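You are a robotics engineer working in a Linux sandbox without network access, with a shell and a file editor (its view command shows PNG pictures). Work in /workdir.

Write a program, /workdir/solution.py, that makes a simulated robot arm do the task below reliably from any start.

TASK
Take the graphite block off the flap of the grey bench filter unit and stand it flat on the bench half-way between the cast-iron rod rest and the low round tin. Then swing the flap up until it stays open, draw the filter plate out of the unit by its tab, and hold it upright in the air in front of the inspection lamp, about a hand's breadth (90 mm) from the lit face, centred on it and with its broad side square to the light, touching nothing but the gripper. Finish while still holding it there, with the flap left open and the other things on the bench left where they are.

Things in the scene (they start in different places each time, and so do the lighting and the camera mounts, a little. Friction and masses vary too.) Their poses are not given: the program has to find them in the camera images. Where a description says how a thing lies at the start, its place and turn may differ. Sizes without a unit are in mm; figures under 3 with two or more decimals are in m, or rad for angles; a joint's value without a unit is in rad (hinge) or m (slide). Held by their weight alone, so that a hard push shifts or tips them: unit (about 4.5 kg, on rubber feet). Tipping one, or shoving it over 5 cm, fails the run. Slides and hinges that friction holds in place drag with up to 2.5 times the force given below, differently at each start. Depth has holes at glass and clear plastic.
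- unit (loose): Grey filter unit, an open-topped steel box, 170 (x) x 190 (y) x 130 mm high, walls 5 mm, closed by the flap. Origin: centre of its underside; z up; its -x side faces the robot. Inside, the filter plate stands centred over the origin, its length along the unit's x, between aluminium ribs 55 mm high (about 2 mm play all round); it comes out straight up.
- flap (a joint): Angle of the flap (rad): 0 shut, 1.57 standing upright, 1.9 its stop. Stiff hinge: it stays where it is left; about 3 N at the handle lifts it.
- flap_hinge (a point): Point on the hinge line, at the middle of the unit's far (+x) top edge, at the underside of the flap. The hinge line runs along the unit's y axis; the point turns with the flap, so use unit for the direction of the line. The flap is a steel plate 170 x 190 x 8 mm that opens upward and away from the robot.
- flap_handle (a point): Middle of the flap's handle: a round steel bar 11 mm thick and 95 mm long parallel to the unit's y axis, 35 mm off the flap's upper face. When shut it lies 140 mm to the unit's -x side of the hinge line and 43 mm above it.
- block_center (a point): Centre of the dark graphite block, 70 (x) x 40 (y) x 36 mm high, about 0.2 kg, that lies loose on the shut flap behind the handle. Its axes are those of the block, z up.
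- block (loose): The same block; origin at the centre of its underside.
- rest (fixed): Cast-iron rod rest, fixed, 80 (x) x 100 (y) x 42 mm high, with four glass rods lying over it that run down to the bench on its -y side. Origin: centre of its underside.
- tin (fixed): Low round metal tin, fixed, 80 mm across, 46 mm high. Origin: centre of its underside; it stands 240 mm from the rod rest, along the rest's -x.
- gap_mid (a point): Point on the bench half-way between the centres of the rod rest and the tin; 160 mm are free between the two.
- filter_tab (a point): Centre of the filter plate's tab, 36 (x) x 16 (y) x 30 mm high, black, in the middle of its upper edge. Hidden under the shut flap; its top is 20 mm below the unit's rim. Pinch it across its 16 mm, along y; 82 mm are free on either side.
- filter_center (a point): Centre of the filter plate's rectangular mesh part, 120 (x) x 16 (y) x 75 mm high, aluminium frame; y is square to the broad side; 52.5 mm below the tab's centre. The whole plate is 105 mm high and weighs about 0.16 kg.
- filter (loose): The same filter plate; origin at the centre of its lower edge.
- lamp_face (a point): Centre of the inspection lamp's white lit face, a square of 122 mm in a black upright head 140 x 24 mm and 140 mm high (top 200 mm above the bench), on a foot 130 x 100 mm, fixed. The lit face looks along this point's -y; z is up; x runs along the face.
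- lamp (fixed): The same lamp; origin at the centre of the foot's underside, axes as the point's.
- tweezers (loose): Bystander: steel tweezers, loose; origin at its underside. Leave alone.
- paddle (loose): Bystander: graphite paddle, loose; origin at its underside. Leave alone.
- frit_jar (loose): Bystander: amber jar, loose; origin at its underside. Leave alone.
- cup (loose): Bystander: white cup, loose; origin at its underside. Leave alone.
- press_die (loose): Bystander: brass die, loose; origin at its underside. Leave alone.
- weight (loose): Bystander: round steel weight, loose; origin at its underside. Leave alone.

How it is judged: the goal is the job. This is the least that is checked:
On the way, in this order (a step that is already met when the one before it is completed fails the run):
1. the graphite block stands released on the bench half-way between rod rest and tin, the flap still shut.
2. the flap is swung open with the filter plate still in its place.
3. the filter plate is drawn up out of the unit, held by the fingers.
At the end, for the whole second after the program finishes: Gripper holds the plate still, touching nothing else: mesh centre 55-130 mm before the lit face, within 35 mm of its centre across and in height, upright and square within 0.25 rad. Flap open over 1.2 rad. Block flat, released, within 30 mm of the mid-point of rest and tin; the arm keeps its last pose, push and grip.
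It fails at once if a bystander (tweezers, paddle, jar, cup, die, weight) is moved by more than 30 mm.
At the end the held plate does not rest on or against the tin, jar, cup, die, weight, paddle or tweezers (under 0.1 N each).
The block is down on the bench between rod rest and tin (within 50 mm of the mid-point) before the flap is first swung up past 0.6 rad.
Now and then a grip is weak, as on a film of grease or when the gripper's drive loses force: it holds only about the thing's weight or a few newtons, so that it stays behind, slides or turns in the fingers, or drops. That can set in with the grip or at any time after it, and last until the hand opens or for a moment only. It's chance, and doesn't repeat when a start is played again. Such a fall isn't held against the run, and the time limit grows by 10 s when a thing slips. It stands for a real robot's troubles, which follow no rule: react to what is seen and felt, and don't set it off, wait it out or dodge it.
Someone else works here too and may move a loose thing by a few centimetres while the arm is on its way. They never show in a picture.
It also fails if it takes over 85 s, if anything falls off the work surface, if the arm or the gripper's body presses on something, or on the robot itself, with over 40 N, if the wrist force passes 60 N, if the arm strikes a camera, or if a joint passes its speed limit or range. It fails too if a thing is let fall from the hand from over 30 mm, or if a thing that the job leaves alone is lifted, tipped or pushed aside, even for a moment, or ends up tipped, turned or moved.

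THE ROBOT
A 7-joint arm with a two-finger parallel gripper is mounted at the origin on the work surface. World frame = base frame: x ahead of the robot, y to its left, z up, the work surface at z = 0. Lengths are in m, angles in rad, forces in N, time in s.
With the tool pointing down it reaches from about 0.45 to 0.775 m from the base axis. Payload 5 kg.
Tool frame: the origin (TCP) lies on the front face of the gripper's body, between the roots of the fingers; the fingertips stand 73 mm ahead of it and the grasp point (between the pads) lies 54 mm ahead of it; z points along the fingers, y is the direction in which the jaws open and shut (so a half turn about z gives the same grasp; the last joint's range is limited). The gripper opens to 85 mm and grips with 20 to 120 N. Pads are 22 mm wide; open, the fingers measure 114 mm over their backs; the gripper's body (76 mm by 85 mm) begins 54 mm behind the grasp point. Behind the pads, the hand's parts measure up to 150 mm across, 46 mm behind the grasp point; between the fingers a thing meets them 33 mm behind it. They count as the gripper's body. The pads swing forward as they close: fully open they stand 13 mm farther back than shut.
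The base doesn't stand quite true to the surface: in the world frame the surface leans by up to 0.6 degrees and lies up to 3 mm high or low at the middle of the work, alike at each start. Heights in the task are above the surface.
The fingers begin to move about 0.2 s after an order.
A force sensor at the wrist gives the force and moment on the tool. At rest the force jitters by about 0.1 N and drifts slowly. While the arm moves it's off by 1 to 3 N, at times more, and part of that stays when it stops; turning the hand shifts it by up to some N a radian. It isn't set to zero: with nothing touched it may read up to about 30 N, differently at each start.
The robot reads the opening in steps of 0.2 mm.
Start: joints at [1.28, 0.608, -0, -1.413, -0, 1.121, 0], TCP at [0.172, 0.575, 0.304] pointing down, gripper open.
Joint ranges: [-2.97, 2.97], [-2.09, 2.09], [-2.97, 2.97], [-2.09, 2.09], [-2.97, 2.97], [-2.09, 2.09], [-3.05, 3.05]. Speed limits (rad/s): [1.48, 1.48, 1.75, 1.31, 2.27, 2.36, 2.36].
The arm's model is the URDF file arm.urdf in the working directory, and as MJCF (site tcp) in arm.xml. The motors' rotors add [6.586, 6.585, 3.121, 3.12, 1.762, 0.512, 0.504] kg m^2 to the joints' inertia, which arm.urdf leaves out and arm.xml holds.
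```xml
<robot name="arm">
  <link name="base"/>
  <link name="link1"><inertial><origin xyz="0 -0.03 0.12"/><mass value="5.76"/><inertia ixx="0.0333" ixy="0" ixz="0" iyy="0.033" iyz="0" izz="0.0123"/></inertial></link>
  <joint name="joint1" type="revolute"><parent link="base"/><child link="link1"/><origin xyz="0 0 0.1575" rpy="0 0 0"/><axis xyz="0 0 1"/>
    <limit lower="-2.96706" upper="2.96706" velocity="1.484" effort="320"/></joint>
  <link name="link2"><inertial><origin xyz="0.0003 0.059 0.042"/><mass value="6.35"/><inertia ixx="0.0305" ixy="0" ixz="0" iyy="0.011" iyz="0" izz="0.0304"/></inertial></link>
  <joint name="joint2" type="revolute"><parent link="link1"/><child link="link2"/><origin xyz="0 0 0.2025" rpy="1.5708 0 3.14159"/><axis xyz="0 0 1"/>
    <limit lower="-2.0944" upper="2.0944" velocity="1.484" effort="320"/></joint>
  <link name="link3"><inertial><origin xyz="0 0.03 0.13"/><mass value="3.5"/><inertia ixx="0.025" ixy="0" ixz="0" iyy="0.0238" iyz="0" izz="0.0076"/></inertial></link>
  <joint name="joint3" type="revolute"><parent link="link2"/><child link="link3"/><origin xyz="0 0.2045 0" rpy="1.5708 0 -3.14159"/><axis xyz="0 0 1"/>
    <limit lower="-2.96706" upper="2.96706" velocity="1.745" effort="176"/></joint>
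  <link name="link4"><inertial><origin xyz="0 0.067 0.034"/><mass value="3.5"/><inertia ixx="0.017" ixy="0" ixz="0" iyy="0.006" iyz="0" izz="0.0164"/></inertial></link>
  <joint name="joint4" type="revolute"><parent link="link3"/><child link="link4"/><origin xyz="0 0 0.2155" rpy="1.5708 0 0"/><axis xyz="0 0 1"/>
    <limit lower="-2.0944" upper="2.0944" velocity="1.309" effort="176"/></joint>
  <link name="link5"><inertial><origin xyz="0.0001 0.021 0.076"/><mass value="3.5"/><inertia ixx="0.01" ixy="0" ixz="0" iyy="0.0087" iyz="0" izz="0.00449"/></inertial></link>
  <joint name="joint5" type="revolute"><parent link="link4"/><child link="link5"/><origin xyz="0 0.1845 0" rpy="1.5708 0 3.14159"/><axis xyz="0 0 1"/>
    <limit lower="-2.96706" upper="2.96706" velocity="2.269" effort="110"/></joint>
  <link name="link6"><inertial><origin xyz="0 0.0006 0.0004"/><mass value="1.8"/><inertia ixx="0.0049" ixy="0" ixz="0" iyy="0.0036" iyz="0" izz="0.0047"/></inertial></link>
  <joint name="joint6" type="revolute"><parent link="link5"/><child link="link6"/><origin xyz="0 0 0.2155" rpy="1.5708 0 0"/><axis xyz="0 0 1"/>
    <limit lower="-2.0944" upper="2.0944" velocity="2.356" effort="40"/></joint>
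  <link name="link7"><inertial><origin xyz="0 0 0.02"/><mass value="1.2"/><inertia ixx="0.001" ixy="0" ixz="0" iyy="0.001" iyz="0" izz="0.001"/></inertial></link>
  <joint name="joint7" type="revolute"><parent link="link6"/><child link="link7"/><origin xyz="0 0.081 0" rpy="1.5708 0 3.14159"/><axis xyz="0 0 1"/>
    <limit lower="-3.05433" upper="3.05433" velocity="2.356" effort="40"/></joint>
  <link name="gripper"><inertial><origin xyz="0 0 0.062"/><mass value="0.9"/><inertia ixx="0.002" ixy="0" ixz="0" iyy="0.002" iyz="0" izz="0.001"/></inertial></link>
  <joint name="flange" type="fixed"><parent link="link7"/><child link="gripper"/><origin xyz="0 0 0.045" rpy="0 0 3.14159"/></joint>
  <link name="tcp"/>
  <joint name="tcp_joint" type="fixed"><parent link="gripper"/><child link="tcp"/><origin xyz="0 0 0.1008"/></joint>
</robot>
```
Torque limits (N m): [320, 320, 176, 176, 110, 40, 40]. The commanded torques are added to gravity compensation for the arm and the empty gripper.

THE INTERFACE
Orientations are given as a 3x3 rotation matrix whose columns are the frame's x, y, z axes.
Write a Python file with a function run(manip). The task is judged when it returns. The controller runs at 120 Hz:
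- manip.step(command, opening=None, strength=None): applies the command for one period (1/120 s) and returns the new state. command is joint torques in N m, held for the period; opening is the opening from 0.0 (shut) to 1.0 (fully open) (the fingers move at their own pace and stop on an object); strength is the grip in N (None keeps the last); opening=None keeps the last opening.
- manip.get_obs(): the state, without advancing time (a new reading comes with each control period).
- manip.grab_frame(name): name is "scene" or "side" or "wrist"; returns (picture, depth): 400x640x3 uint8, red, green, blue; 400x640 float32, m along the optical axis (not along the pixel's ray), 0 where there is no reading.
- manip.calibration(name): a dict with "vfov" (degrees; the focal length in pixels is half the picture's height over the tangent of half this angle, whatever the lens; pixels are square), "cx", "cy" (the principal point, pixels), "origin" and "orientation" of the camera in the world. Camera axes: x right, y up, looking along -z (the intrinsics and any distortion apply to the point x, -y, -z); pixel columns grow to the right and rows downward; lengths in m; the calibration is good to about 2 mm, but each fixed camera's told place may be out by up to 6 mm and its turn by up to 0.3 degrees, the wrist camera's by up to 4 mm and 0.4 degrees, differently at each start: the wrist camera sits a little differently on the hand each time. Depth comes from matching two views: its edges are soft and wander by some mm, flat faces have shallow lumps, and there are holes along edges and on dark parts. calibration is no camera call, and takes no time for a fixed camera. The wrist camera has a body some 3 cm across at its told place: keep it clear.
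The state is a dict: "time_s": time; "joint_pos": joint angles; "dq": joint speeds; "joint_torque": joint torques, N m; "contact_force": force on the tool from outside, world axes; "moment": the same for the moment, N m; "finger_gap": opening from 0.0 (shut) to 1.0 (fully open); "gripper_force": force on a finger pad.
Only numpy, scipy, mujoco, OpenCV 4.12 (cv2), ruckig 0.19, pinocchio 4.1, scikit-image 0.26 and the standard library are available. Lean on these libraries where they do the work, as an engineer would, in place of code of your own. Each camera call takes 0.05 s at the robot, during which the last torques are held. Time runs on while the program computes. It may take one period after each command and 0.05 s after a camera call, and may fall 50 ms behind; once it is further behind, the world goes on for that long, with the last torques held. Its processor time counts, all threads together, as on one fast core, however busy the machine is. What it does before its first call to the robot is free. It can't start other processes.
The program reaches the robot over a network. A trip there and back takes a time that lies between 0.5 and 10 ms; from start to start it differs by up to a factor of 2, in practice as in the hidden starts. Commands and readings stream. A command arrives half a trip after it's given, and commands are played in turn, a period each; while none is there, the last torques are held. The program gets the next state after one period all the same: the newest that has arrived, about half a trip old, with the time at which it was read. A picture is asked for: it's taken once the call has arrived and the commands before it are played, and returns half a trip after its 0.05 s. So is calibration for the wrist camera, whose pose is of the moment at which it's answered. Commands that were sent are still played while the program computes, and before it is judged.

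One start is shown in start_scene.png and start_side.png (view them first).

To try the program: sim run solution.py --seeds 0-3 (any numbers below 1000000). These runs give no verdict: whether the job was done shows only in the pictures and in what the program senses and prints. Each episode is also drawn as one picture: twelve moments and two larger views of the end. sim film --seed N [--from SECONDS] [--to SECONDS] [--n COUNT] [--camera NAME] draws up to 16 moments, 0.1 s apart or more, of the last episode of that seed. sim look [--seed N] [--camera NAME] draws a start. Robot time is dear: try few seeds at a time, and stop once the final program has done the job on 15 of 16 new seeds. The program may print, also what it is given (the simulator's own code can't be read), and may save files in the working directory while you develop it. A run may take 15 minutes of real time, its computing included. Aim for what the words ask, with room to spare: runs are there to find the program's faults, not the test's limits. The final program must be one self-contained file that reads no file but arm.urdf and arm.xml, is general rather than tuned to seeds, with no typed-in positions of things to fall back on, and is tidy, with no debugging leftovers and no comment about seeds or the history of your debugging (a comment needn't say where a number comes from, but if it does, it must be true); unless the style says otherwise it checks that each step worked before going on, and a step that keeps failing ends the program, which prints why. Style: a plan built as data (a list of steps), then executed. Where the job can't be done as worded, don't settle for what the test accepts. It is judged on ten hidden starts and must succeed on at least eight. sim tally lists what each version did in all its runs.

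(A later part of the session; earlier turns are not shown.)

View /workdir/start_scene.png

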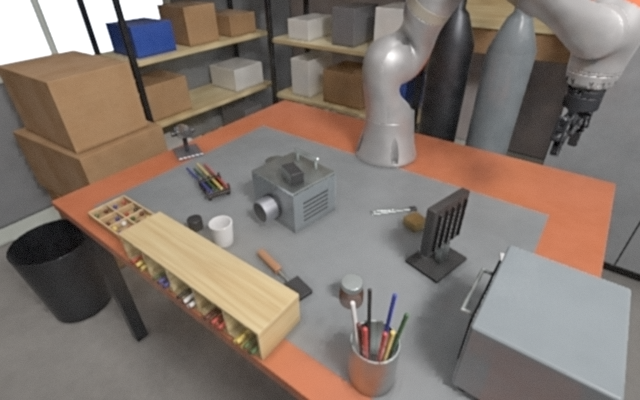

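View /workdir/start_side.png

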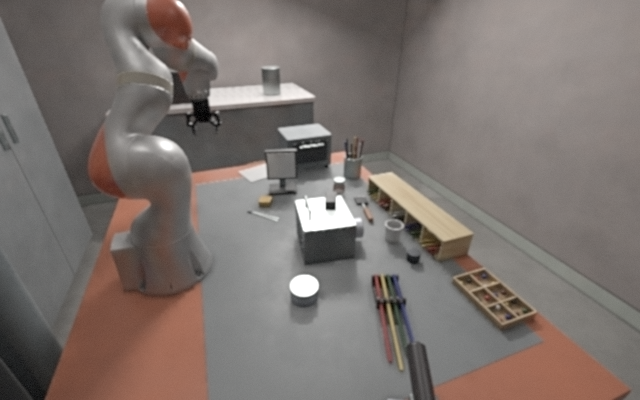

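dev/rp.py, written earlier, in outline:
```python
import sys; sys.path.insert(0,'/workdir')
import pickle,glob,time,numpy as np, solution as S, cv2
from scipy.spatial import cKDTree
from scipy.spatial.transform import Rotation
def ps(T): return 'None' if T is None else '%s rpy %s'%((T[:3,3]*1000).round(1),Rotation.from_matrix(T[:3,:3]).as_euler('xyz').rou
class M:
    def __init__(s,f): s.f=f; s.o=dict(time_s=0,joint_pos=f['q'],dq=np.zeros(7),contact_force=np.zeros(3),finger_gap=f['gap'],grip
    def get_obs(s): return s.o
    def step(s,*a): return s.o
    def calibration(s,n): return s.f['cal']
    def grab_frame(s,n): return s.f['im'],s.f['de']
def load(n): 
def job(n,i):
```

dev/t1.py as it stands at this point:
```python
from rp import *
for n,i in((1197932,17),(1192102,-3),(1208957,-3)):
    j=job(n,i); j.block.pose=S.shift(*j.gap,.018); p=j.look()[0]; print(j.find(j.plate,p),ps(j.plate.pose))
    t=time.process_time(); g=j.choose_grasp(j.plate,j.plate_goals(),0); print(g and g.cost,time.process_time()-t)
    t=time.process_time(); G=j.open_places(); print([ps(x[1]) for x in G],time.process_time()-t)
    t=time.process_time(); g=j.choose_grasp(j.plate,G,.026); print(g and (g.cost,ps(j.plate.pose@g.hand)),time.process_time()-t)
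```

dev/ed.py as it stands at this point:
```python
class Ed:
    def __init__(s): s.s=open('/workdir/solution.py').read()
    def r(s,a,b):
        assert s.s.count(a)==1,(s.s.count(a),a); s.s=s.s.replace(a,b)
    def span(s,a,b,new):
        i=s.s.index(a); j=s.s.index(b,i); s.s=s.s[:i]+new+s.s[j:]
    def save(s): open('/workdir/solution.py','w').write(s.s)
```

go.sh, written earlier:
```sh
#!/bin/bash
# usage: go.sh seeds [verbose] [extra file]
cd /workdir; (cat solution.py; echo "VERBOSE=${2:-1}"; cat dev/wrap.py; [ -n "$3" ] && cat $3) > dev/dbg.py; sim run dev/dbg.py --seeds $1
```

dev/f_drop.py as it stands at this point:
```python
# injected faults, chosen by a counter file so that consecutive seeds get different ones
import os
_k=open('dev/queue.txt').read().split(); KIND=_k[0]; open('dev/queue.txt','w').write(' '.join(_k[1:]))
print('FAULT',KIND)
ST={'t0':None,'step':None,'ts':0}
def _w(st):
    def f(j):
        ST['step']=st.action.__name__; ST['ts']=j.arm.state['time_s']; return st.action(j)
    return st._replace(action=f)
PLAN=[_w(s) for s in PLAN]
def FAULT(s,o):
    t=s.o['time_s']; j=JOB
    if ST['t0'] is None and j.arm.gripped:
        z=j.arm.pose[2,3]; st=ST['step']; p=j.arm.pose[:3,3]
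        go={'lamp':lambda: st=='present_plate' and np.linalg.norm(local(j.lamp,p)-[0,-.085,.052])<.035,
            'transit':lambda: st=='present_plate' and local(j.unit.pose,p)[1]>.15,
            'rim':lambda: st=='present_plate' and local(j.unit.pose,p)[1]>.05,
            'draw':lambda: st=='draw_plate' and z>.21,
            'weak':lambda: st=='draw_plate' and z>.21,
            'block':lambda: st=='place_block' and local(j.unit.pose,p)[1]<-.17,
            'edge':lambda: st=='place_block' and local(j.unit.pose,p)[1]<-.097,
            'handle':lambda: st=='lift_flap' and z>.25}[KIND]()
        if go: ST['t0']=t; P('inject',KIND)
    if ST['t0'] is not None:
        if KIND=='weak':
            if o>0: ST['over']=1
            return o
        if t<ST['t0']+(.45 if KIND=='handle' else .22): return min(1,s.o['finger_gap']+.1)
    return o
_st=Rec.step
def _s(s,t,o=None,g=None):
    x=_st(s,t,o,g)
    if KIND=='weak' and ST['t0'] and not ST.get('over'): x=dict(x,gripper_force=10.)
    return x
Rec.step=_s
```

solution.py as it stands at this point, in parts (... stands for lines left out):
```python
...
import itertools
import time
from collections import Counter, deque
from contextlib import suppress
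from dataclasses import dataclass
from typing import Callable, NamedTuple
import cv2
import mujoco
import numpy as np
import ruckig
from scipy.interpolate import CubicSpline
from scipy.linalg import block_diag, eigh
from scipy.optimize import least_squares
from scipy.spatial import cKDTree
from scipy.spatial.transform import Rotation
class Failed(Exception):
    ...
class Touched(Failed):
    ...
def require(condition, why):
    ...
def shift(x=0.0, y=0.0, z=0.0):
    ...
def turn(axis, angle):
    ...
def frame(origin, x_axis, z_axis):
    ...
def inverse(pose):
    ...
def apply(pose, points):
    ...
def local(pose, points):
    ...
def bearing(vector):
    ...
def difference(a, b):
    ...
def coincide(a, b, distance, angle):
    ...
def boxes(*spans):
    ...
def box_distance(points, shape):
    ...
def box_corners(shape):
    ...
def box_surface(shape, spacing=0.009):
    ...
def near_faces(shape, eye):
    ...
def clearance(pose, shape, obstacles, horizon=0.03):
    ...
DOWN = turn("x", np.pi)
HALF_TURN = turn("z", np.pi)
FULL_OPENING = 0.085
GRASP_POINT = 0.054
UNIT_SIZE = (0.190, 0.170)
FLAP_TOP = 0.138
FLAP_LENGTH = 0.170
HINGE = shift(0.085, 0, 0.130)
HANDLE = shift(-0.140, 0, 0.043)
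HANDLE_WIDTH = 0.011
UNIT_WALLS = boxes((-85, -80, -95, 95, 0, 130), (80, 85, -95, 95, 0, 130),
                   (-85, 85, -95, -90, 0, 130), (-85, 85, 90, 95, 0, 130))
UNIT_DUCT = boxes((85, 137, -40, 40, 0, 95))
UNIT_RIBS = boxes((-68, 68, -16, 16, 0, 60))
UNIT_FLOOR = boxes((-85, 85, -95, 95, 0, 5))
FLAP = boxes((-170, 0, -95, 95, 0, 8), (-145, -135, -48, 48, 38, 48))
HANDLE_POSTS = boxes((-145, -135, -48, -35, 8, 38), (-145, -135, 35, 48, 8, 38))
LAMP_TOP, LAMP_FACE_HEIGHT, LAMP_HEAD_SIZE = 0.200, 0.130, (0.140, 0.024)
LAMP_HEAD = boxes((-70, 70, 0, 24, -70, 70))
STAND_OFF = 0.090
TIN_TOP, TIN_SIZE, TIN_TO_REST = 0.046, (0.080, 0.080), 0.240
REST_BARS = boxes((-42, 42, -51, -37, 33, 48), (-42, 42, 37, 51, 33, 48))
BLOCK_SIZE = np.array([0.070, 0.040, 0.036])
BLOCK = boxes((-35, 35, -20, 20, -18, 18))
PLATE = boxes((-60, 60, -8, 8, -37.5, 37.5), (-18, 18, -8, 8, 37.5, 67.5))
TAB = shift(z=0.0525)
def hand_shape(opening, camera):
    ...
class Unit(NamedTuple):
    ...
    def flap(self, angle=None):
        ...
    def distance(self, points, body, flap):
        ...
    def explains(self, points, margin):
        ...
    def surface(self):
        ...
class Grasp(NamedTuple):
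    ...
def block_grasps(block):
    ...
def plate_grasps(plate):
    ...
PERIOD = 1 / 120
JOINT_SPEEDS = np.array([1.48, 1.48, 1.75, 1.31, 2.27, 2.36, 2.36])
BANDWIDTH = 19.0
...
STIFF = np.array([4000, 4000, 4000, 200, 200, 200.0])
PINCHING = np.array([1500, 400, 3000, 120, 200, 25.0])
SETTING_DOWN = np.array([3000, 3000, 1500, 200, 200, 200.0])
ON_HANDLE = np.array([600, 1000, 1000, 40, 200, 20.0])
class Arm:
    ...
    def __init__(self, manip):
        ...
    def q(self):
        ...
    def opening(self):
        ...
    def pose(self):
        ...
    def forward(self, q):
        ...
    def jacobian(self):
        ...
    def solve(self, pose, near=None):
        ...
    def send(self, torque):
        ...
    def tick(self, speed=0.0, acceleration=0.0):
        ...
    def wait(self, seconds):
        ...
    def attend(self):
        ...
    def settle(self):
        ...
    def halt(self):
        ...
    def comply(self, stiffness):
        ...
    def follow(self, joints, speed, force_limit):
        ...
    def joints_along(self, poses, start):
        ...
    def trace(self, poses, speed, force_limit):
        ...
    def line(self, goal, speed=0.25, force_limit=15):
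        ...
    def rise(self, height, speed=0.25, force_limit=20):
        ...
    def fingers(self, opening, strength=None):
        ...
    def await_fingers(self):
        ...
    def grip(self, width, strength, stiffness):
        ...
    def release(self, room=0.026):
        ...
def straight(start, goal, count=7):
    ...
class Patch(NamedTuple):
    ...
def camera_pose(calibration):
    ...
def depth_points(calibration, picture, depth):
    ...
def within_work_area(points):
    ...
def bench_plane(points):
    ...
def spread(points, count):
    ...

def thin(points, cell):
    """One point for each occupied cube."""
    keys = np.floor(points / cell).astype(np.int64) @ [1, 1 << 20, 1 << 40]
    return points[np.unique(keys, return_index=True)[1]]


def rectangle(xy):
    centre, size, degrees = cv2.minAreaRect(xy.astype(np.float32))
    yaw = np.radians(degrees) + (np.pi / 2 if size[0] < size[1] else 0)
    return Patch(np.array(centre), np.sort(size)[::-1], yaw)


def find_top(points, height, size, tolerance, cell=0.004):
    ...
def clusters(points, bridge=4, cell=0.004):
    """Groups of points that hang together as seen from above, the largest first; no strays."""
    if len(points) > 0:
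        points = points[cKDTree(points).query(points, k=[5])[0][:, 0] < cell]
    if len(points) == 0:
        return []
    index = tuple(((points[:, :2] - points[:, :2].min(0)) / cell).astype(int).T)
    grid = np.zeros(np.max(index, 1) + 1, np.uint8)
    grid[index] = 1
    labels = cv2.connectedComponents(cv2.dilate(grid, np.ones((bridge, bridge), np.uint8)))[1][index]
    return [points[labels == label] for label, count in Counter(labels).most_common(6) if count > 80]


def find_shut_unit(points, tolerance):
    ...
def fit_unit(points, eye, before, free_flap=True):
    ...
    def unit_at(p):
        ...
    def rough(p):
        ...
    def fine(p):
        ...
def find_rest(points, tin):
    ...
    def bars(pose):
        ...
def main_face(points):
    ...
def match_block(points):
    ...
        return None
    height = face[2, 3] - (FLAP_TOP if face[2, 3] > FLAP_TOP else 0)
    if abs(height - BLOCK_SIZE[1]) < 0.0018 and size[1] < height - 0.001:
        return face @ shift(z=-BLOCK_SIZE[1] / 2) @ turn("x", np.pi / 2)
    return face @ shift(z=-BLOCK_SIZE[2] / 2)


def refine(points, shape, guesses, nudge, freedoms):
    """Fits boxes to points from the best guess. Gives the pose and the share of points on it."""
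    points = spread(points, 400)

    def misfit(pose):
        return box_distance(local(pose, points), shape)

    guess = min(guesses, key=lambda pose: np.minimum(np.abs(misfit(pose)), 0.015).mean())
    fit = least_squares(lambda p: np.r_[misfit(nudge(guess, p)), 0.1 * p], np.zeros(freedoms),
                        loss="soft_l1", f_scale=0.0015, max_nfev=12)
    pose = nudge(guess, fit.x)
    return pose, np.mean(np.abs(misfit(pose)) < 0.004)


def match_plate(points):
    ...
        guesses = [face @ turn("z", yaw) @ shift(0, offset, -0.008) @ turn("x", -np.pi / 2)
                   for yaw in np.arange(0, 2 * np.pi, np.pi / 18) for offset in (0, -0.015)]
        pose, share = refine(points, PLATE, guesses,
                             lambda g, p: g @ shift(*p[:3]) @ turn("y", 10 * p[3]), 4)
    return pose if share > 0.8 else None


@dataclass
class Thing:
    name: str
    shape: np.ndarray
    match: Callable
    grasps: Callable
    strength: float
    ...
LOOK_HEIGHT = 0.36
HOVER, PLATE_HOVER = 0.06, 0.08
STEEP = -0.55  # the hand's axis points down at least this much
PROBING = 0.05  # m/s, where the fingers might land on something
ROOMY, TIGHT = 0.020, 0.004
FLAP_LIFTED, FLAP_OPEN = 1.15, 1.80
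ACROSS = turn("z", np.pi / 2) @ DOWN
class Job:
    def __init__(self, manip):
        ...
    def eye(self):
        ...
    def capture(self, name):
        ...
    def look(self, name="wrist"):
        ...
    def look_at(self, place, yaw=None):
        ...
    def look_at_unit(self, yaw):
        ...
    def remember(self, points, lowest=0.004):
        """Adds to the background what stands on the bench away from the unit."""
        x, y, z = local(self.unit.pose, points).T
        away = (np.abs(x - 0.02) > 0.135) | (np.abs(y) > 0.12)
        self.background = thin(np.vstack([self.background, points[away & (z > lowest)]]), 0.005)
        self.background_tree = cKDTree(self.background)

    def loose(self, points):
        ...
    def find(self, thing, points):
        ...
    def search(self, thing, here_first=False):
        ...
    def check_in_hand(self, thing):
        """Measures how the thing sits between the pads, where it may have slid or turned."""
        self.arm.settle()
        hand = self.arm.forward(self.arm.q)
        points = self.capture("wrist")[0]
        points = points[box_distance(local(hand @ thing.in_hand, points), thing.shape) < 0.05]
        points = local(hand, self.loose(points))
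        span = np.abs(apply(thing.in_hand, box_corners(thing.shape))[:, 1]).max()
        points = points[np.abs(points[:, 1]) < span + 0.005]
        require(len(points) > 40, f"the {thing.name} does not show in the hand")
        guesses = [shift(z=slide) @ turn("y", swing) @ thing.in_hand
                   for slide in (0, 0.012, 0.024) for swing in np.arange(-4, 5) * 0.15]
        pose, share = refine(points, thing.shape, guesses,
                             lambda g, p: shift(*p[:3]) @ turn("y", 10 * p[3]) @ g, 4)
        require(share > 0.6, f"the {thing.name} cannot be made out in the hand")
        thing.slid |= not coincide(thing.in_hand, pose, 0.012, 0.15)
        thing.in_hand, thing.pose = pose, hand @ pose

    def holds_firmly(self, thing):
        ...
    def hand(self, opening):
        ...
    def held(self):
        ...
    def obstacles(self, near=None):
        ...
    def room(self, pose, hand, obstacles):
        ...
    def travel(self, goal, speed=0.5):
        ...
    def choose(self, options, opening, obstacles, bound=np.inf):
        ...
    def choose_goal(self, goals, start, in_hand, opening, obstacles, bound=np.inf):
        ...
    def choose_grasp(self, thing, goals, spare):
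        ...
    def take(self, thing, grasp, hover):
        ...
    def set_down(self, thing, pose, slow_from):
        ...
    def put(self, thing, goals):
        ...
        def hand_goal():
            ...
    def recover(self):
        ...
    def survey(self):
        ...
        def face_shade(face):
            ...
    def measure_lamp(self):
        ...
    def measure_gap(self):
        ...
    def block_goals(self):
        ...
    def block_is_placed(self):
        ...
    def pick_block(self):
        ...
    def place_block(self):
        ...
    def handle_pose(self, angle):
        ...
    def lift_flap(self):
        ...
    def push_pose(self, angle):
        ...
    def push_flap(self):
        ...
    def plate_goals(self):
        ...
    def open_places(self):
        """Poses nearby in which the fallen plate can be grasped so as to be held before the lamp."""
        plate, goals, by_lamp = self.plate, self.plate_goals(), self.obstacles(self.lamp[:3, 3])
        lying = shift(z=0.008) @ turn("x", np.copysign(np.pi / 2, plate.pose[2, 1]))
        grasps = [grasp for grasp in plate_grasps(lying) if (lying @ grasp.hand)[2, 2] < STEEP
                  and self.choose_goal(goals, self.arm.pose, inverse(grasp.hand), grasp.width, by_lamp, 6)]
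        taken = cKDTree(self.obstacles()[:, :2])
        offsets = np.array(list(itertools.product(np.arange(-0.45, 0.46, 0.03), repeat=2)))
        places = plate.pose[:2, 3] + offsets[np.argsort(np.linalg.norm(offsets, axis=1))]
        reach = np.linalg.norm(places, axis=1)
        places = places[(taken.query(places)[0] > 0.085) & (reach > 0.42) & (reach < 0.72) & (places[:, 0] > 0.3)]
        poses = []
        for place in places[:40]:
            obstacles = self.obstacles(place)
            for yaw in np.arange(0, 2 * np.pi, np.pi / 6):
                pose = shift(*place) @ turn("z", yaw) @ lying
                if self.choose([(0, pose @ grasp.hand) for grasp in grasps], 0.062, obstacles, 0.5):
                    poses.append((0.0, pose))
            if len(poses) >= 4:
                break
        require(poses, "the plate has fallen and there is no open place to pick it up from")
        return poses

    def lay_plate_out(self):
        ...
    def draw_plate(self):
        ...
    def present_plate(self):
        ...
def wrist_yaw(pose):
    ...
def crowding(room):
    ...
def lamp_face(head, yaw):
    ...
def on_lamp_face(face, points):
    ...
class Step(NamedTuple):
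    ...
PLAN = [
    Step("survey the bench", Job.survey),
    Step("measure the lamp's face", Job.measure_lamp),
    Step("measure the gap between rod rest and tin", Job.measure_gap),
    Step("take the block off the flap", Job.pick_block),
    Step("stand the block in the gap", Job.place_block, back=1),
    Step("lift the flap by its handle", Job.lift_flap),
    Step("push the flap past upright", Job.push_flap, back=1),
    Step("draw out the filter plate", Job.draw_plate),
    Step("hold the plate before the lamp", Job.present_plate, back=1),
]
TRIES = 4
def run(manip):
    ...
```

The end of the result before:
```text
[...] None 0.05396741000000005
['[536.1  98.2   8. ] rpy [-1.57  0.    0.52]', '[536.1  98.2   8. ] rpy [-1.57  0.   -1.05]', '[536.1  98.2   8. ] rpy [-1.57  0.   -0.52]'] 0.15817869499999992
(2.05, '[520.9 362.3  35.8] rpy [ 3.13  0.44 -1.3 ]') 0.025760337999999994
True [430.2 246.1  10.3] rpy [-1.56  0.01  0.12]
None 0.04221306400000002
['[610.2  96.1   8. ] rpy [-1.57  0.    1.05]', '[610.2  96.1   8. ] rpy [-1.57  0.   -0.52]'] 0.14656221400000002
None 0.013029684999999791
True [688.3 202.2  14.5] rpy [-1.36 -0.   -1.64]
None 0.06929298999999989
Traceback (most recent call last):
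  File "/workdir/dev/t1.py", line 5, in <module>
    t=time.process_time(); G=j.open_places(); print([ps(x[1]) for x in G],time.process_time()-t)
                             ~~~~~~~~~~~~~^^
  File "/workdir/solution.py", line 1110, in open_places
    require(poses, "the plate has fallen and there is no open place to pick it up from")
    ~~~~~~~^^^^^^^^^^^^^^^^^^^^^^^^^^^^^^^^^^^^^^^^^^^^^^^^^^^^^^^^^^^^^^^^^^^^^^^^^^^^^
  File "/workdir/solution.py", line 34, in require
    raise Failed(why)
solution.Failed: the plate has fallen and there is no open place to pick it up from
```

```bash
cd /workdir; cat > dev/t1.py <<'EOF'
from rp import *
ims=[]
for n,i in((1192102,-3),(1208957,-3)):
    j=job(n,i); j.block.pose=S.shift(*j.gap,.018); p=j.look()[0]; print(j.find(j.plate,p),ps(j.plate.pose))
    ob=j.obstacles(); 
    for g in S.plate_grasps(j.plate.pose)[20:]:
        T=j.plate.pose@g.hand; h=j.hand(.062); d=S.box_distance(S.local(T,ob),h)
        print(g.cost,T[2,2].round(2),S.apply(T,S.box_corners(h))[:,2].min().round(4),d.min().round(4),ob[d.argmin()],j.arm.solve(T))
    a=np.vstack([ob,S.apply(j.plate.pose,S.box_surface(S.PLATE,.003))]); a[:,2]=np.minimum(a[:,2],.03)
    ims.append(plot(a,(0,1),(.2,-.5),(.9,.6),s=900))
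    G=j.plate_goals(); ly=S.shift(z=.008)@S.turn('x',-np.pi/2)
    for g in S.plate_grasps(ly)[20:]:
        r=j.choose_goal(G,j.arm.pose,S.inverse(g.hand),.036,j.obstacles(j.lamp[:3,3])); print(r and r[0])
cv2.imwrite('dev/a.png',np.hstack(ims))
EOF
OMP_NUM_THREADS=1 python dev/t1.py
```

View /workdir/dev/a.png

```text
True [430.2 246.1  10.3] rpy [-1.56  0.01  0.12]
1.15 -0.62 0.0092 -0.0375 [0.4192 0.3886 0.0923] [ 0.9229  1.2409  0.     -1.1814 -0.5795  1.4939  2.654 ]
1.0 -0.73 0.0097 -0.0375 [0.4092 0.3845 0.1125] [ 0.8922  1.147   0.     -1.292  -0.5291  1.3372  2.6344]
1.15 -0.82 0.0102 -0.0371 [0.4196 0.3701 0.1198] [ 0.8543  1.0615  0.     -1.3962 -0.4752  1.1794  2.5971]
1.5 -0.97 0.0109 -0.0249 [0.4267 0.3553 0.2   ] [ 0.7373  0.9037  0.     -1.6114 -0.2906  0.8156  2.4066]
1.77 -1.0 0.0109 -0.0016 [0.4643 0.3546 0.1844] [ 0.6205  0.8351  0.     -1.7438  0.0148  0.5729  2.0591]
2.05 -0.96 0.0107 0.0029 [0.3817 0.2945 0.0091] [ 0.4819  0.8137  0.     -1.8419  0.619   0.4737  1.382 ]
0.06183922685413459
0.061795967075193255
0.061775265149018335
None
None
None
True [688.3 202.2  14.5] rpy [-1.36 -0.   -1.64]
1.15 -0.76 0.0249 -0.005 [0.8256 0.1935 0.0884] None
1.0 -0.85 0.026 0.0085 [0.8256 0.1935 0.0884] None
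1.15 -0.92 0.0269 0.0133 [0.7414 0.1677 0.0145] None
1.5 -1.0 0.0288 0.0148 [0.7352 0.1722 0.0157] [ 0.2607  1.3421  0.     -0.5752  0.0039  1.2815 -2.8172]
1.77 -0.98 0.0251 0.0106 [0.7352 0.1722 0.0157] [ 0.294   1.1444  0.     -1.0166 -0.1247  0.7881 -2.7052]
2.05 -0.88 0.0258 0.009 [0.7075 0.2698 0.0581] [ 0.3337  1.0476  0.     -1.3116 -0.5584  0.3789 -2.2672]
0.06824922162818321
0.06821577197115904
0.06819976046144123
None
None
None
```

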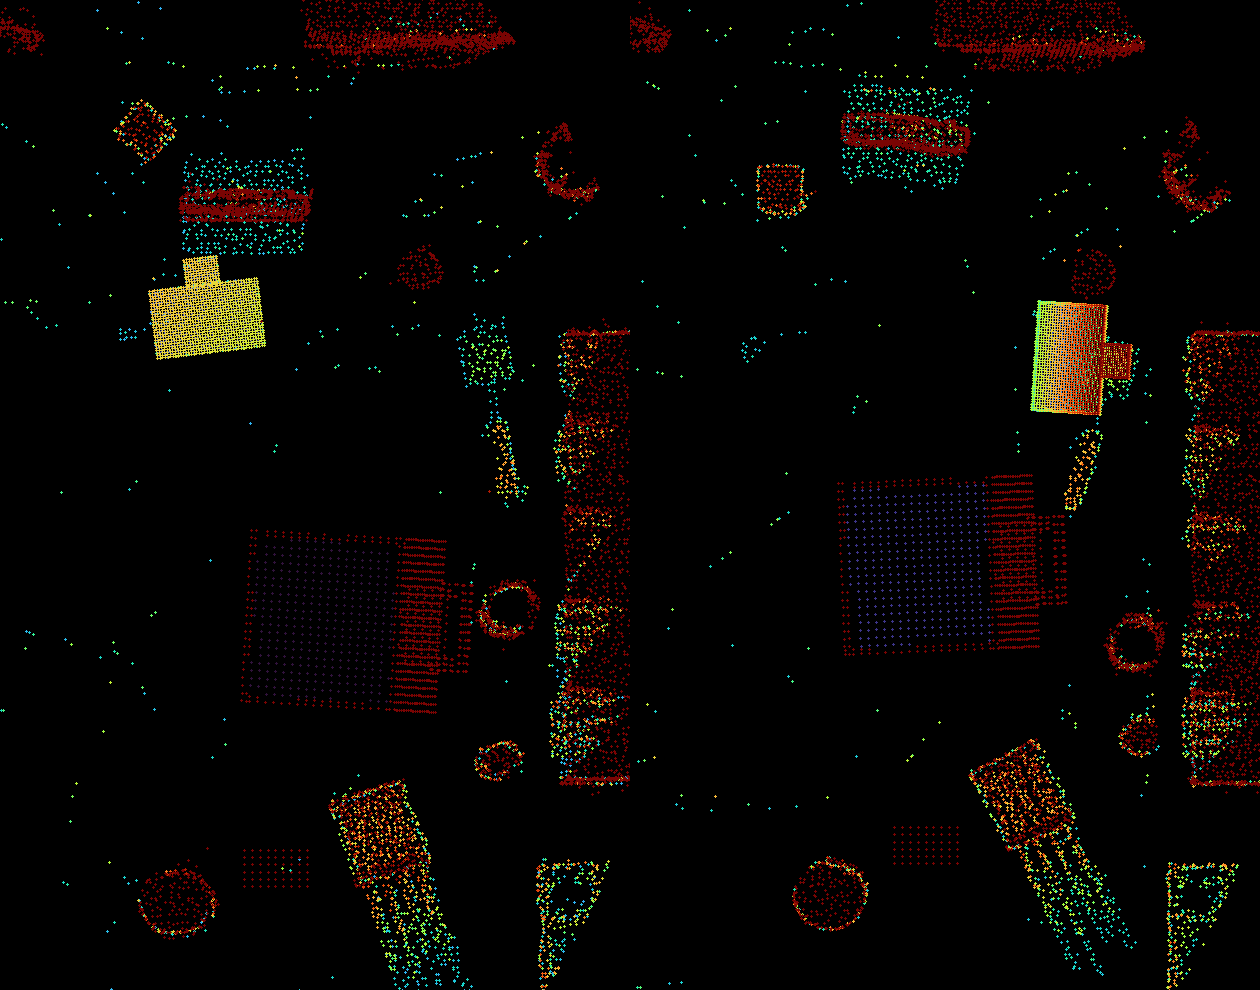

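```bash
cd /workdir/dev; python - <<'EOF'
from ed import Ed
e=Ed()
e.r('''def rectangle(xy)''','''def without_strays(points, radius):
    """The points that have four others within the radius."""
    if len(points) == 0:
        return points
    return points[cKDTree(points).query(points, k=[5])[0][:, 0] < radius]


def rectangle(xy)''')
e.r('''    if len(points) > 0:
        points = points[cKDTree(points).query(points, k=[5])[0][:, 0] < cell]
''','''    points = without_strays(points, cell)
''')
e.r('''        self.background = thin(np.vstack([self.background, points[away & (z > lowest)]]), 0.005)
''','''        points = without_strays(thin(points[away & (z > lowest)], 0.004), 0.007)
        self.background = thin(np.vstack([self.background, points]), 0.005)
''')
e.r('(taken.query(places)[0] > 0.085)','(taken.query(places)[0] > 0.07)')
e.r('''                if self.choose([(0, pose @ grasp.hand) for grasp in grasps], 0.062, obstacles, 0.5):
''','''                options = [(0, pose @ grasp.hand) for grasp in grasps]
                if clearance(pose, PLATE, obstacles) > ROOMY and self.choose(options, 0.062, obstacles, 0.5):
''')
e.r('places[:40]','places[:80]')
e.save()
EOF
cd ..; sed -i "s/(.45 if KIND/(.9 if KIND/" dev/f_drop.py; echo "lamp transit rim handle" > dev/queue.txt; for s in 9 6 3 7; do dev/go.sh $s 1 dev/f_drop.py; done > dev/o2.txt; awk '/^seed .*: |peaks|FAULT/{print} /inject/{p=1} /drawn/{p=0} p{print}' dev/o2.txt
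```

```text
seed 9: ran (55.53 s)
  peaks (forces smoothed over 0.04 s; joint_speed as a share of its limit): {'wrist_N': 12.82, 'joint_speed': 0.65}
    FAULT lamp
          [50.8] inject lamp
     51.5 s  failed to hold the plate before the lamp: it slipped out of the fingers
          [54.0] find filter plate [560.1 256.5   5.6] rpy [-1.55 -0.   -2.84]
    Traceback (most recent call last):
      File "/workdir/dev/dbg.py", line 1268, in run
        try: _run(r)
             ~~~~^^^
      File "/workdir/dev/dbg.py", line 1219, in run
        step.action(job)
        ~~~~~~~~~~~^^^^^
      File "/workdir/dev/dbg.py", line 1285, in f
        ST['step']=st.action.__name__; ST['ts']=j.arm.state['time_s']; return st.action(j)
                                                                              ~~~~~~~~~^^^
      File "/workdir/dev/dbg.py", line 1141, in draw_plate
        grasp = self.choose_grasp(plate, self.plate_goals(), 0)
      File "/workdir/dev/dbg.py", line 1257, in w
        r=g(self,*a,**k); f(self,r,*a); return r
                          ~^^^^^^^^^^^
      File "/workdir/dev/dbg.py", line 1263, in <lambda>
        hook(Job,'choose_grasp',lambda j,r,t,*a:P('grasp',ps(t.pose@r.hand),r.cost))
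                                                                    ^^^^^^
    AttributeError: 'NoneType' object has no attribute 'hand'
          lamp [557.7 399.6 130. ] rpy [0.   0.   0.29] gap [ 0.4819 -0.3354] block [ 482.7 -336.9   17.2] rpy [ 0.   -0.   -3.14] flap 1.80
          end clearance hand 0.030 plate 0.030
          dev/data/run_1197932.pkl
seed 9 drawn, picture: /workdir/pics/film_38_9.png
seed 6: ran (45.77 s)
  peaks (forces smoothed over 0.04 s; joint_speed as a share of its limit): {'wrist_N': 12.4, 'joint_speed': 0.65}
    FAULT transit
          [41.0] inject transit
     41.7 s  failed to hold the plate before the lamp: it slipped out of the fingers
          [44.3] find filter plate [571.1 266.9   5.5] rpy [-1.56  0.    0.07]
    Traceback (most recent call last):
      File "/workdir/dev/dbg.py", line 1268, in run
        try: _run(r)
             ~~~~^^^
      File "/workdir/dev/dbg.py", line 1219, in run
        step.action(job)
        ~~~~~~~~~~~^^^^^
      File "/workdir/dev/dbg.py", line 1285, in f
        ST['step']=st.action.__name__; ST['ts']=j.arm.state['time_s']; return st.action(j)
                                                                              ~~~~~~~~~^^^
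      File "/workdir/dev/dbg.py", line 1141, in draw_plate
        grasp = self.choose_grasp(plate, self.plate_goals(), 0)
      File "/workdir/dev/dbg.py", line 1257, in w
        r=g(self,*a,**k); f(self,r,*a); return r
                          ~^^^^^^^^^^^
      File "/workdir/dev/dbg.py", line 1263, in <lambda>
        hook(Job,'choose_grasp',lambda j,r,t,*a:P('grasp',ps(t.pose@r.hand),r.cost))
                                                                    ^^^^^^
    AttributeError: 'NoneType' object has no attribute 'hand'
          lamp [470.3 355.2 130. ] rpy [ 0.  0. -0.] gap [ 0.5064 -0.3653] block [ 506.1 -366.8   17. ] rpy [ 0.    0.   -0.53] flap 1.79
          end clearance hand 0.030 plate 0.012
          dev/data/run_1192102.pkl
seed 6 drawn, picture: /workdir/pics/film_39_6.png
seed 3: ran (44.75 s)
  peaks (forces smoothed over 0.04 s; joint_speed as a share of its limit): {'wrist_N': 8.82, 'joint_speed': 0.65}
    FAULT rim
          [41.0] inject rim
     41.7 s  failed to hold the plate before the lamp: it slipped out of the fingers
          [43.3] find filter plate [581.6 195.2   5.8] rpy [-1.56 -0.01 -0.61]
    Traceback (most recent call last):
      File "/workdir/dev/dbg.py", line 1268, in run
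        try: _run(r)
             ~~~~^^^
      File "/workdir/dev/dbg.py", line 1219, in run
        step.action(job)
        ~~~~~~~~~~~^^^^^
      File "/workdir/dev/dbg.py", line 1285, in f
        ST['step']=st.action.__name__; ST['ts']=j.arm.state['time_s']; return st.action(j)
                                                                              ~~~~~~~~~^^^
      File "/workdir/dev/dbg.py", line 1141, in draw_plate
        grasp = self.choose_grasp(plate, self.plate_goals(), 0)
      File "/workdir/dev/dbg.py", line 1257, in w
        r=g(self,*a,**k); f(self,r,*a); return r
                          ~^^^^^^^^^^^
      File "/workdir/dev/dbg.py", line 1263, in <lambda>
        hook(Job,'choose_grasp',lambda j,r,t,*a:P('grasp',ps(t.pose@r.hand),r.cost))
                                                                    ^^^^^^
    AttributeError: 'NoneType' object has no attribute 'hand'
          lamp [505.  437.9 130. ] rpy [ 0.    0.   -0.11] gap [ 0.5283 -0.3394] block [ 527.5 -340.8   17.1] rpy [ 0.   -0.    2.62] flap 1.79
          end clearance hand 0.030 plate 0.030
          dev/data/run_1208957.pkl
seed 3 drawn, picture: /workdir/pics/film_40_3.png
seed 7: ran (45.62 s)
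  peaks (forces smoothed over 0.04 s; joint_speed as a share of its limit): {'wrist_N': 10.46, 'joint_speed': 0.65}
    FAULT handle
          [23.9] inject handle
     26.4 s  done: lift the flap by its handle
          [27.8] unit [510.3  24.9   0. ] rpy [ 0.    0.   -0.13] 1.101
          [32.8] unit [510.7  24.2   0. ] rpy [ 0.    0.   -0.13] 1.779
     32.8 s  done: push the flap past upright
          [34.7] unit [509.9  26.3   0. ] rpy [ 0.    0.   -0.13] 1.779
          [34.8] find filter plate [507.8  27.2  42. ] rpy [0.   0.   2.99]
          [34.9] grasp [507.8  27.2  94.5] rpy [-3.14 -0.1  -0.15] 0.1
          [36.2] find filter plate [509.8  26.6  40.2] rpy [ 0.   -0.    3.01]
          [38.5] grip 0.01487599531615925 78.0877161026001
          [40.6] inhand [-4.7 -0.2 51.9] rpy [-3.14  0.1  -3.14]
     40.6 s  done: draw out the filter plate
          [43.3] inhand [-4.6 -0.8 52. ] rpy [-3.14  0.1  -3.14]
          [43.9] inhand [-4.6 -1.4 51.9] rpy [-3.14  0.1  -3.14]
    plate held 89 mm before the lit face, +0 mm across, -0 mm up
     44.2 s  done: hold the plate before the lamp
          lamp [555.7 293.8 130. ] rpy [ 0.    0.   -0.27] gap [ 0.5094 -0.3344] block [ 509.2 -333.6   17.2] rpy [-0.   0.   0.8] flap 1.78
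          end clearance hand 0.030 plate 0.030
          dev/data/run_1184605.pkl
seed 7 drawn, picture: /workdir/pics/film_41_7.png
```

```bash
cd /workdir; awk '/^seed 9: /,/inject/' dev/o2.txt | tail -22; sed -i "s/P('grasp',ps(t.pose@r.hand),r.cost)/P('grasp',r and (ps(t.pose@r.hand),r.cost))/" dev/wrap.py; sed -i "s/z>.25/z>.185/" dev/f_drop.py; cd dev; python - <<'EOF'
from ed import Ed
e=Ed()
e.span('def refine(','@dataclass','''def refine(points, shape, guesses, nudge):
    """Fits boxes to points by a slide and a turn in the x-z plane, starting from the best guess.

    Gives the pose and the share of the points that lie on the boxes.
    """
    points = spread(points, 400)

    def misfit(pose):
        return box_distance(local(pose, points), shape)

    def moved(p):
        return nudge(guess, shift(p[0], 0, p[1]) @ turn("y", p[2] / 0.1))

    guess = min(guesses, key=lambda pose: np.minimum(np.abs(misfit(pose)), 0.015).mean())
    fit = least_squares(lambda p: np.r_[misfit(moved(p)), 0.1 * p], np.zeros(3),
                        loss="soft_l1", f_scale=0.0015, max_nfev=12)
    return moved(fit.x), np.mean(np.abs(misfit(moved(fit.x))) < 0.004)


def match_plate(points):
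    """The filter plate's pose if these points are the plate, upright or fallen, else None."""
    outline = rectangle(points[:, :2])
    if np.abs(outline.size - [0.120, 0.016]).max() < 0.012:
        upright = shift(*outline.centre) @ turn("z", outline.yaw)
        edge = points[np.abs(local(upright, points)[:, 0]) > 0.026, 2]
        guesses = [shift(z=np.percentile(edge, 75) - 0.0375) @ upright]
    else:
        face, size = main_face(points)
        if not (0.1 < size[0] < 0.15 and 0.06 < size[1] < 0.125):
            return None
        guesses = [face @ turn("z", yaw) @ shift(0, offset, -0.007) @ turn("x", -np.pi / 2)
                   for yaw in np.arange(0, 2 * np.pi, np.pi / 18) for offset in (0, -0.015)]
    pose, share = refine(points, PLATE, guesses, lambda guess, motion: guess @ motion)
    below_bench = max(0, -apply(pose, box_corners(PLATE))[:, 2].min())
    return shift(z=below_bench) @ pose if share > 0.8 else None


''')
e.span('        guesses = [shift(z=slide)','        require(share > 0.6','''        beside_fingers = points[np.abs(points[:, 0]) > 0.018, 1]
        require(len(beside_fingers) > 40, f"the {thing.name} does not show in the hand")
        middle = np.clip(np.percentile(beside_fingers, [1, 99]).mean(), -0.005, 0.005)
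        guesses = [shift(0, middle - thing.in_hand[1, 3], slide) @ turn("y", swing) @ thing.in_hand
                   for slide in (0, 0.012, 0.024) for swing in np.arange(-4, 5) * 0.15]
        pose, share = refine(points, thing.shape, guesses, lambda guess, motion: motion @ guess)
''')
e.r('''        require(len(points) > 40, f"the {thing.name} does not show in the hand")
''','')
e.save()
EOF
cd ..; cat > dev/t1.py <<'EOF'
from rp import *
import os
for f in sorted(glob.glob('dev/data/run_*')):
    n=f[13:-4]; out=[]
    for i,fr in enumerate(load(n)['frames']):
        if fr['name']!='wrist' or fr['gap']>.85: continue
        for k,nm in enumerate(('block','plate')):
            if fr['job']['ih'][k] is not None:
                j=job(n,i); t=getattr(j,nm)
                try: j.check_in_hand(t); out.append(str((t.in_hand[:3,3]*1e3).round(1)))
                except S.Failed as e: out.append(str(e))
    print(n,*out); _c=__import__('rp')._c.clear()
EOF
OMP_NUM_THREADS=1 python dev/t1.py
```

```text
          [17.0] find block [ 482.7 -336.9   17.2] rpy [ 0.   -0.   -3.14]
     17.0 s  done: stand the block in the gap
          [18.6] unit [511.2 -86.    0. ] rpy [0.   0.   0.13] 0.0
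          [21.8] grip 0.009337060889929742 39.775949120521545
     25.3 s  done: lift the flap by its handle
          [26.6] unit [510.9 -85.5   0. ] rpy [0.   0.   0.14] 1.112
          [31.6] unit [511.3 -85.4   0. ] rpy [0.   0.   0.14] 1.797
     31.6 s  done: push the flap past upright
          [33.5] unit [509.6 -89.    0. ] rpy [0.   0.   0.14] 1.797
          [33.6] find filter plate [510.5 -87.2  42. ] rpy [0.   0.   0.14]
          [33.6] grasp [510.6 -87.2  94.5] rpy [ 3.14 -0.1   0.14] 0.1
          [35.0] find filter plate [508.8 -88.9  40.5] rpy [ 0.   -0.    0.14]
          [37.3] grip 0.015034250585480094 78.93156770807633
     38.0 s  failed to draw out the filter plate: it slipped out of the fingers
          [40.5] unit [509.6 -88.9   0. ] rpy [0.   0.   0.14] 1.797
          [40.6] find filter plate [512.  -89.7  42. ] rpy [0.   0.   0.15]
          [40.6] grasp [512.1 -89.6  94.5] rpy [ 3.14 -0.1   0.15] 0.1
          [42.0] find filter plate [508.4 -89.6  40.5] rpy [ 0.   -0.    0.14]
          [44.3] grip 0.015034250585480094 78.24590949341655
          [46.4] inhand [-4.8  2.4 49.5] rpy [-3.14 -0.1   0.  ]
     46.4 s  done: draw out the filter plate
          [50.8] inject lamp
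1184605 [-0.4 -0.6  8.8] [-4.7 -0.4 51.9] [-4.6 -0.5 52. ] [-4.6 -0.4 52. ]
1185156 [-1.1  1.5 11.1] [-5.   1.5 55.4] [-4.9  1.6 55.3] [-5.   1.7 55.3] [-5.1  1.2 55.4] [-5.1  1.  55.4] [-5.1  0.9 55.4]
1190459 [-1.1  2.1  6.2] [-4.6  1.5 50.3] [-4.7  1.4 50.3]
1192102 [-0.7  1.8  6. ] [-4.7  1.7 49.8]
1193151 [-0.5 -2.2  5. ] [-7.1 -1.9 47.8] [-7.  -1.8 47.9]
1193574 [-0.6 -2.   9.2] [-5.  -1.6 53.4] [-5.1 -1.9 53.4] [-5.1 -1.9 53.4]
1196754 [-1.4  1.8 11.1] [-6.   1.6 56.7] [-6.   1.8 56.7]
1196954 [ 3.1  0.2 10. ] [-5.2  0.4 53. ] [-5.3  0.3 53.1] [-5.2  0.4 53.1]
1197932 [-0.7  2.3  5.8] [-4.8  1.9 49.5]
1206527 [-0.9  0.3 11.1] [-5.8  0.4 54.4] [-6.   0.4 54.3]
1208957 [-1.   0.7  5.3] [-4.2  0.4 49.2]
1209178 [-0.9  1.5  5. ] [-4.8  1.5 48.7] [-4.7  1.6 49. ]
1209730 [-1.1  1.2  7.6] [-6.2  1.1 50. ] [-6.3  1.1 50. ]
1214598 [ 0.4  2.5 12.7] [-5.4  2.8 54.4] [-5.3  2.7 54.6] [-5.4  2.8 54.5]
1223661 [-0.6 -0.8  6.7] [-7.1 -0.6 50. ] [-7.2 -0.7 49.9]
```

```bash
cd /workdir; echo "lamp transit rim handle" > dev/queue.txt; for s in 9 6 3 7; do dev/go.sh $s 1 dev/f_drop.py; done > dev/o2.txt; awk '/^seed .*: |peaks|FAULT/{print} /inject/{p=1} /drawn/{p=0} p{print}' dev/o2.txt
```

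```text
seed 9: ran (87.19 s, 0.15 s of it while the program computed)
  peaks (forces smoothed over 0.04 s; joint_speed as a share of its limit): {'wrist_N': 16.78, 'joint_speed': 0.65}
    FAULT lamp
          [44.0] inject lamp
     44.7 s  failed to hold the plate before the lamp: it slipped out of the fingers
          [47.3] find filter plate [547.3 270.7   8.2] rpy [-1.57 -0.   -2.71]
          [47.3] grasp None
          [47.5] grasp ('[572.3 216.8  24.3] rpy [-3.14 -0.27  2.01]', 1.5)
          [49.7] find filter plate [546.5 274.5   8.4] rpy [-1.56  0.   -2.72]
          [52.0] grip 0.0330753512880562 79.60332884453237
          [53.2] inhand [52.7  1.4 18. ] rpy [ 1.85  0.   -1.57]
     53.2 s  failed to draw out the filter plate: there is no room to set the filter plate down
          [53.5] inhand [52.   1.2 17.8] rpy [ 1.86  0.   -1.57]
          [54.5] inhand [52.3  1.5 18. ] rpy [ 1.85  0.   -1.57]
          [61.3] find filter plate [546.7 273.3   8.9] rpy [-1.56 -0.01 -2.73]
          [61.4] grasp None
          [61.6] grasp ('[570.6 219.   25.3] rpy [-3.13 -0.26  1.98]', 1.5)
          [63.7] find filter plate [545.9 277.7   8.5] rpy [-1.56 -0.   -2.73]
          [66.0] grip 0.0330753512880562 79.61365342140198
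          [67.2] inhand [52.2  2.4 38.6] rpy [ 1.89  0.   -1.57]
          [68.2] inhand [52.6  2.8 38.8] rpy [ 1.89  0.   -1.57]
          [74.0] find filter plate [576.8 268.7   8.3] rpy [-1.56  0.   -2.62]
          [74.1] grasp ('[606.6 217.3  25.1] rpy [ 3.14 -0.76  2.1 ]', 1.0)
          [76.4] find filter plate [580.  273.5   8.7] rpy [-1.56 -0.   -2.62]
          [78.8] grip 0.0319675644028103 79.1242467937991
          [80.8] inhand [26.5 -1.4 57.4] rpy [ 2.38  0.   -1.57]
     80.8 s  done: draw out the filter plate
          [84.9] inhand [29.  -0.9 56.2] rpy [ 2.33  0.   -1.57]
          [85.5] inhand [29.5 -1.  56.5] rpy [ 2.33  0.   -1.57]
    plate held 93 mm before the lit face, -0 mm across, -2 mm up
     85.8 s  done: hold the plate before the lamp
          lamp [558.8 400.  130. ] rpy [0.   0.   0.29] gap [ 0.4815 -0.3347] block [ 482.4 -335.    17.1] rpy [-0.   -0.01 -3.13] flap 1.80
          end clearance hand 0.030 plate 0.030
          dev/data/run_1197932.pkl
seed 9 drawn, picture: /workdir/pics/film_42_9.png
seed 6: ran (80.66 s, 0.12 s of it while the program computed)
  peaks (forces smoothed over 0.04 s; joint_speed as a share of its limit): {'wrist_N': 14.52, 'joint_speed': 0.65}
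    FAULT transit
          [41.0] inject transit
     41.8 s  failed to hold the plate before the lamp: it slipped out of the fingers
          [44.4] find filter plate [540.4 201.1   8.2] rpy [-1.57 -0.   -0.05]
          [44.4] grasp None
          [44.7] grasp ('[543.2 260.5  21.9] rpy [-3.14  0.   -1.62]', 1.77)
          [46.8] find filter plate [539.6 203.    8.4] rpy [-1.57 -0.   -0.  ]
          [49.2] grip 0.033233606557377046 80.56390285491943
          [50.3] inhand [59.3  1.3 15.7] rpy [ 1.58  0.   -1.57]
          [53.0] inhand [59.1  1.2 15.7] rpy [ 1.59  0.   -1.57]
          [57.9] find filter plate [537.9 228.8   8.7] rpy [-1.56 -0.01  2.64]
          [57.9] grasp ('[509.2 176.9  25.8] rpy [-3.13 -0.61  1.06]', 1.15)
          [60.2] find filter plate [538.6 229.1   8.5] rpy [-1.56  0.    2.63]
          [62.7] grip 0.03212581967213115 79.55624311231077
     64.6 s  failed to draw out the filter plate: it slipped out of the fingers
          [68.0] find filter plate [543.5 131.1   8.7] rpy [-1.57 -0.01 -1.79]
          [68.0] grasp ('[601.6 118.4  25.2] rpy [-3.13 -0.77  2.92]', 1.0)
          [70.7] find filter plate [548.3 136.    8.4] rpy [-1.56 -0.   -1.78]
     71.2 s  failed to draw out the filter plate: the path leaves the arm's reach
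          [73.9] find filter plate [544.5 131.    8.6] rpy [-1.56 -0.   -1.8 ]
          [73.9] grasp ('[602.3 117.9  25.5] rpy [-3.14 -0.76  2.91]', 1.0)
          [76.6] find filter plate [548.2 135.5   8.6] rpy [-1.56 -0.   -1.78]
          [79.1] grip 0.03133454332552693 78.95310758147389
     79.1 s  failed to draw out the filter plate: the path leaves the arm's reach
     79.1 s  failed to draw out the filter plate: the path leaves the arm's reach
    giving up after 4 failures of this step
          lamp [470.3 355.2 130. ] rpy [ 0.  0. -0.] gap [ 0.5065 -0.3657] block [ 506.5 -365.9   17. ] rpy [ 0.01  0.   -0.54] flap 1.79
          end clearance hand 0.030 plate 0.030
          dev/data/run_1192102.pkl
seed 6 drawn, picture: /workdir/pics/film_43_6.png
seed 3: ran (68.5 s, 0.05 s of it while the program computed)
  peaks (forces smoothed over 0.04 s; joint_speed as a share of its limit): {'wrist_N': 8.59, 'joint_speed': 0.65}
    FAULT rim
          [41.0] inject rim
     41.7 s  failed to hold the plate before the lamp: it slipped out of the fingers
          [43.3] find filter plate [439.9 206.1  11. ] rpy [-1.54  0.03 -0.44]
          [43.4] grasp None
          [43.5] grasp ('[465.7 259.2  28.5] rpy [ 3.11 -0.24 -2.01]', 1.5)
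          [46.1] find filter plate [442.5 207.7  11.2] rpy [-1.55  0.04 -0.41]
          [48.4] grip 0.03339186182669789 79.83514308929443
          [49.6] inhand [53.2  1.1 32.2] rpy [ 1.85  0.   -1.57]
          [50.6] inhand [53.7  1.1 32.4] rpy [ 1.86  0.   -1.57]
          [56.3] find filter plate [468.3 146.1   8.6] rpy [-1.56  0.   -0.02]
          [56.3] grasp ('[469.7 205.3  26.1] rpy [ 3.14 -0.61 -1.59]', 1.15)
          [58.8] find filter plate [470.2 146.8   8.6] rpy [-1.56 -0.   -0.03]
          [61.1] grip 0.03291709601873536 79.71006167703308
          [63.2] inhand [37.7  0.2 49.6] rpy [ 2.21  0.   -1.57]
     63.2 s  done: draw out the filter plate
          [65.4] inhand [53.8  0.6 36.4] rpy [ 2.16  0.   -1.57]
          [66.2] inhand [54.   0.8 36.5] rpy [ 2.15  0.   -1.57]
          [66.8] inhand [53.7  0.7 36.2] rpy [ 2.16  0.   -1.57]
    plate held 90 mm before the lit face, +0 mm across, -1 mm up
     67.1 s  done: hold the plate before the lamp
          lamp [505.  437.9 130. ] rpy [ 0.    0.   -0.11] gap [ 0.5287 -0.3397] block [ 528.9 -339.4   17.1] rpy [-0.   -0.    2.62] flap 1.79
          end clearance hand 0.030 plate 0.030
          dev/data/run_1208957.pkl
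seed 3 drawn, picture: /workdir/pics/film_44_3.png
seed 7: ran (67.35 s, 0.07 s of it while the program computed)
  peaks (forces smoothed over 0.04 s; joint_speed as a share of its limit): {'wrist_N': 8.01, 'joint_speed': 0.65}
    FAULT handle
          [23.0] inject handle
     24.6 s  failed to lift the flap by its handle: it slipped out of the fingers
          [27.2] unit [511.2  24.8   0. ] rpy [ 0.    0.   -0.14] 0.222
          [30.2] grip 0.009337060889929742 40.43065845966339
     33.4 s  done: lift the flap by its handle
          [34.8] unit [510.2  24.8   0. ] rpy [ 0.    0.   -0.13] 1.112
          [39.8] unit [510.9  24.6   0. ] rpy [ 0.    0.   -0.13] 1.778
     39.8 s  done: push the flap past upright
          [41.7] unit [510.1  26.4   0. ] rpy [ 0.    0.   -0.13] 1.778
          [41.8] find filter plate [507.3  26.8  41.9] rpy [0.   0.   3.02]
          [41.9] grasp ('[507.3  26.8  94.4] rpy [ 3.14 -0.1  -0.12]', 0.1)
          [43.2] find filter plate [509.6  26.2  40.3] rpy [ 0. -0.  3.]
          [45.5] grip 0.01487599531615925 77.8491747379303
          [47.6] inhand [-4.7 -0.5 52.1] rpy [-3.14  0.11 -3.14]
     47.6 s  failed to draw out the filter plate: the grip on the plate is weak
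          [47.9] inhand [-4.6 -0.3 52.1] rpy [-3.14  0.1  -3.14]
          [48.8] inhand [-4.7 -0.6 52.1] rpy [-3.14  0.1  -3.14]
          [56.5] unit [510.   26.4   0. ] rpy [ 0.    0.   -0.13] 1.778
          [56.5] find filter plate [507.8  25.6  42. ] rpy [0.   0.   3.01]
          [56.6] grasp ('[507.7  25.6  94.5] rpy [-3.14 -0.1  -0.13]', 0.1)
          [57.9] find filter plate [508.7  26.1  40.4] rpy [ 0. -0.  3.]
          [60.3] grip 0.01487599531615925 78.12378287315369
          [62.3] inhand [-4.7 -0.4 52.2] rpy [-3.14  0.11 -3.14]
     62.3 s  done: draw out the filter plate
          [65.0] inhand [-4.5 -0.4 52.2] rpy [-3.14  0.1  -3.14]
          [65.7] inhand [-4.5 -0.5 52.3] rpy [-3.14  0.1  -3.14]
    plate held 90 mm before the lit face, +0 mm across, -0 mm up
     65.9 s  done: hold the plate before the lamp
          lamp [555.5 293.8 130. ] rpy [ 0.    0.   -0.27] gap [ 0.5098 -0.3348] block [ 509.7 -334.4   17.2] rpy [ 0.   -0.   -2.34] flap 1.78
          end clearance hand 0.030 plate 0.030
          dev/data/run_1184605.pkl
seed 7 drawn, picture: /workdir/pics/film_45_7.png
```

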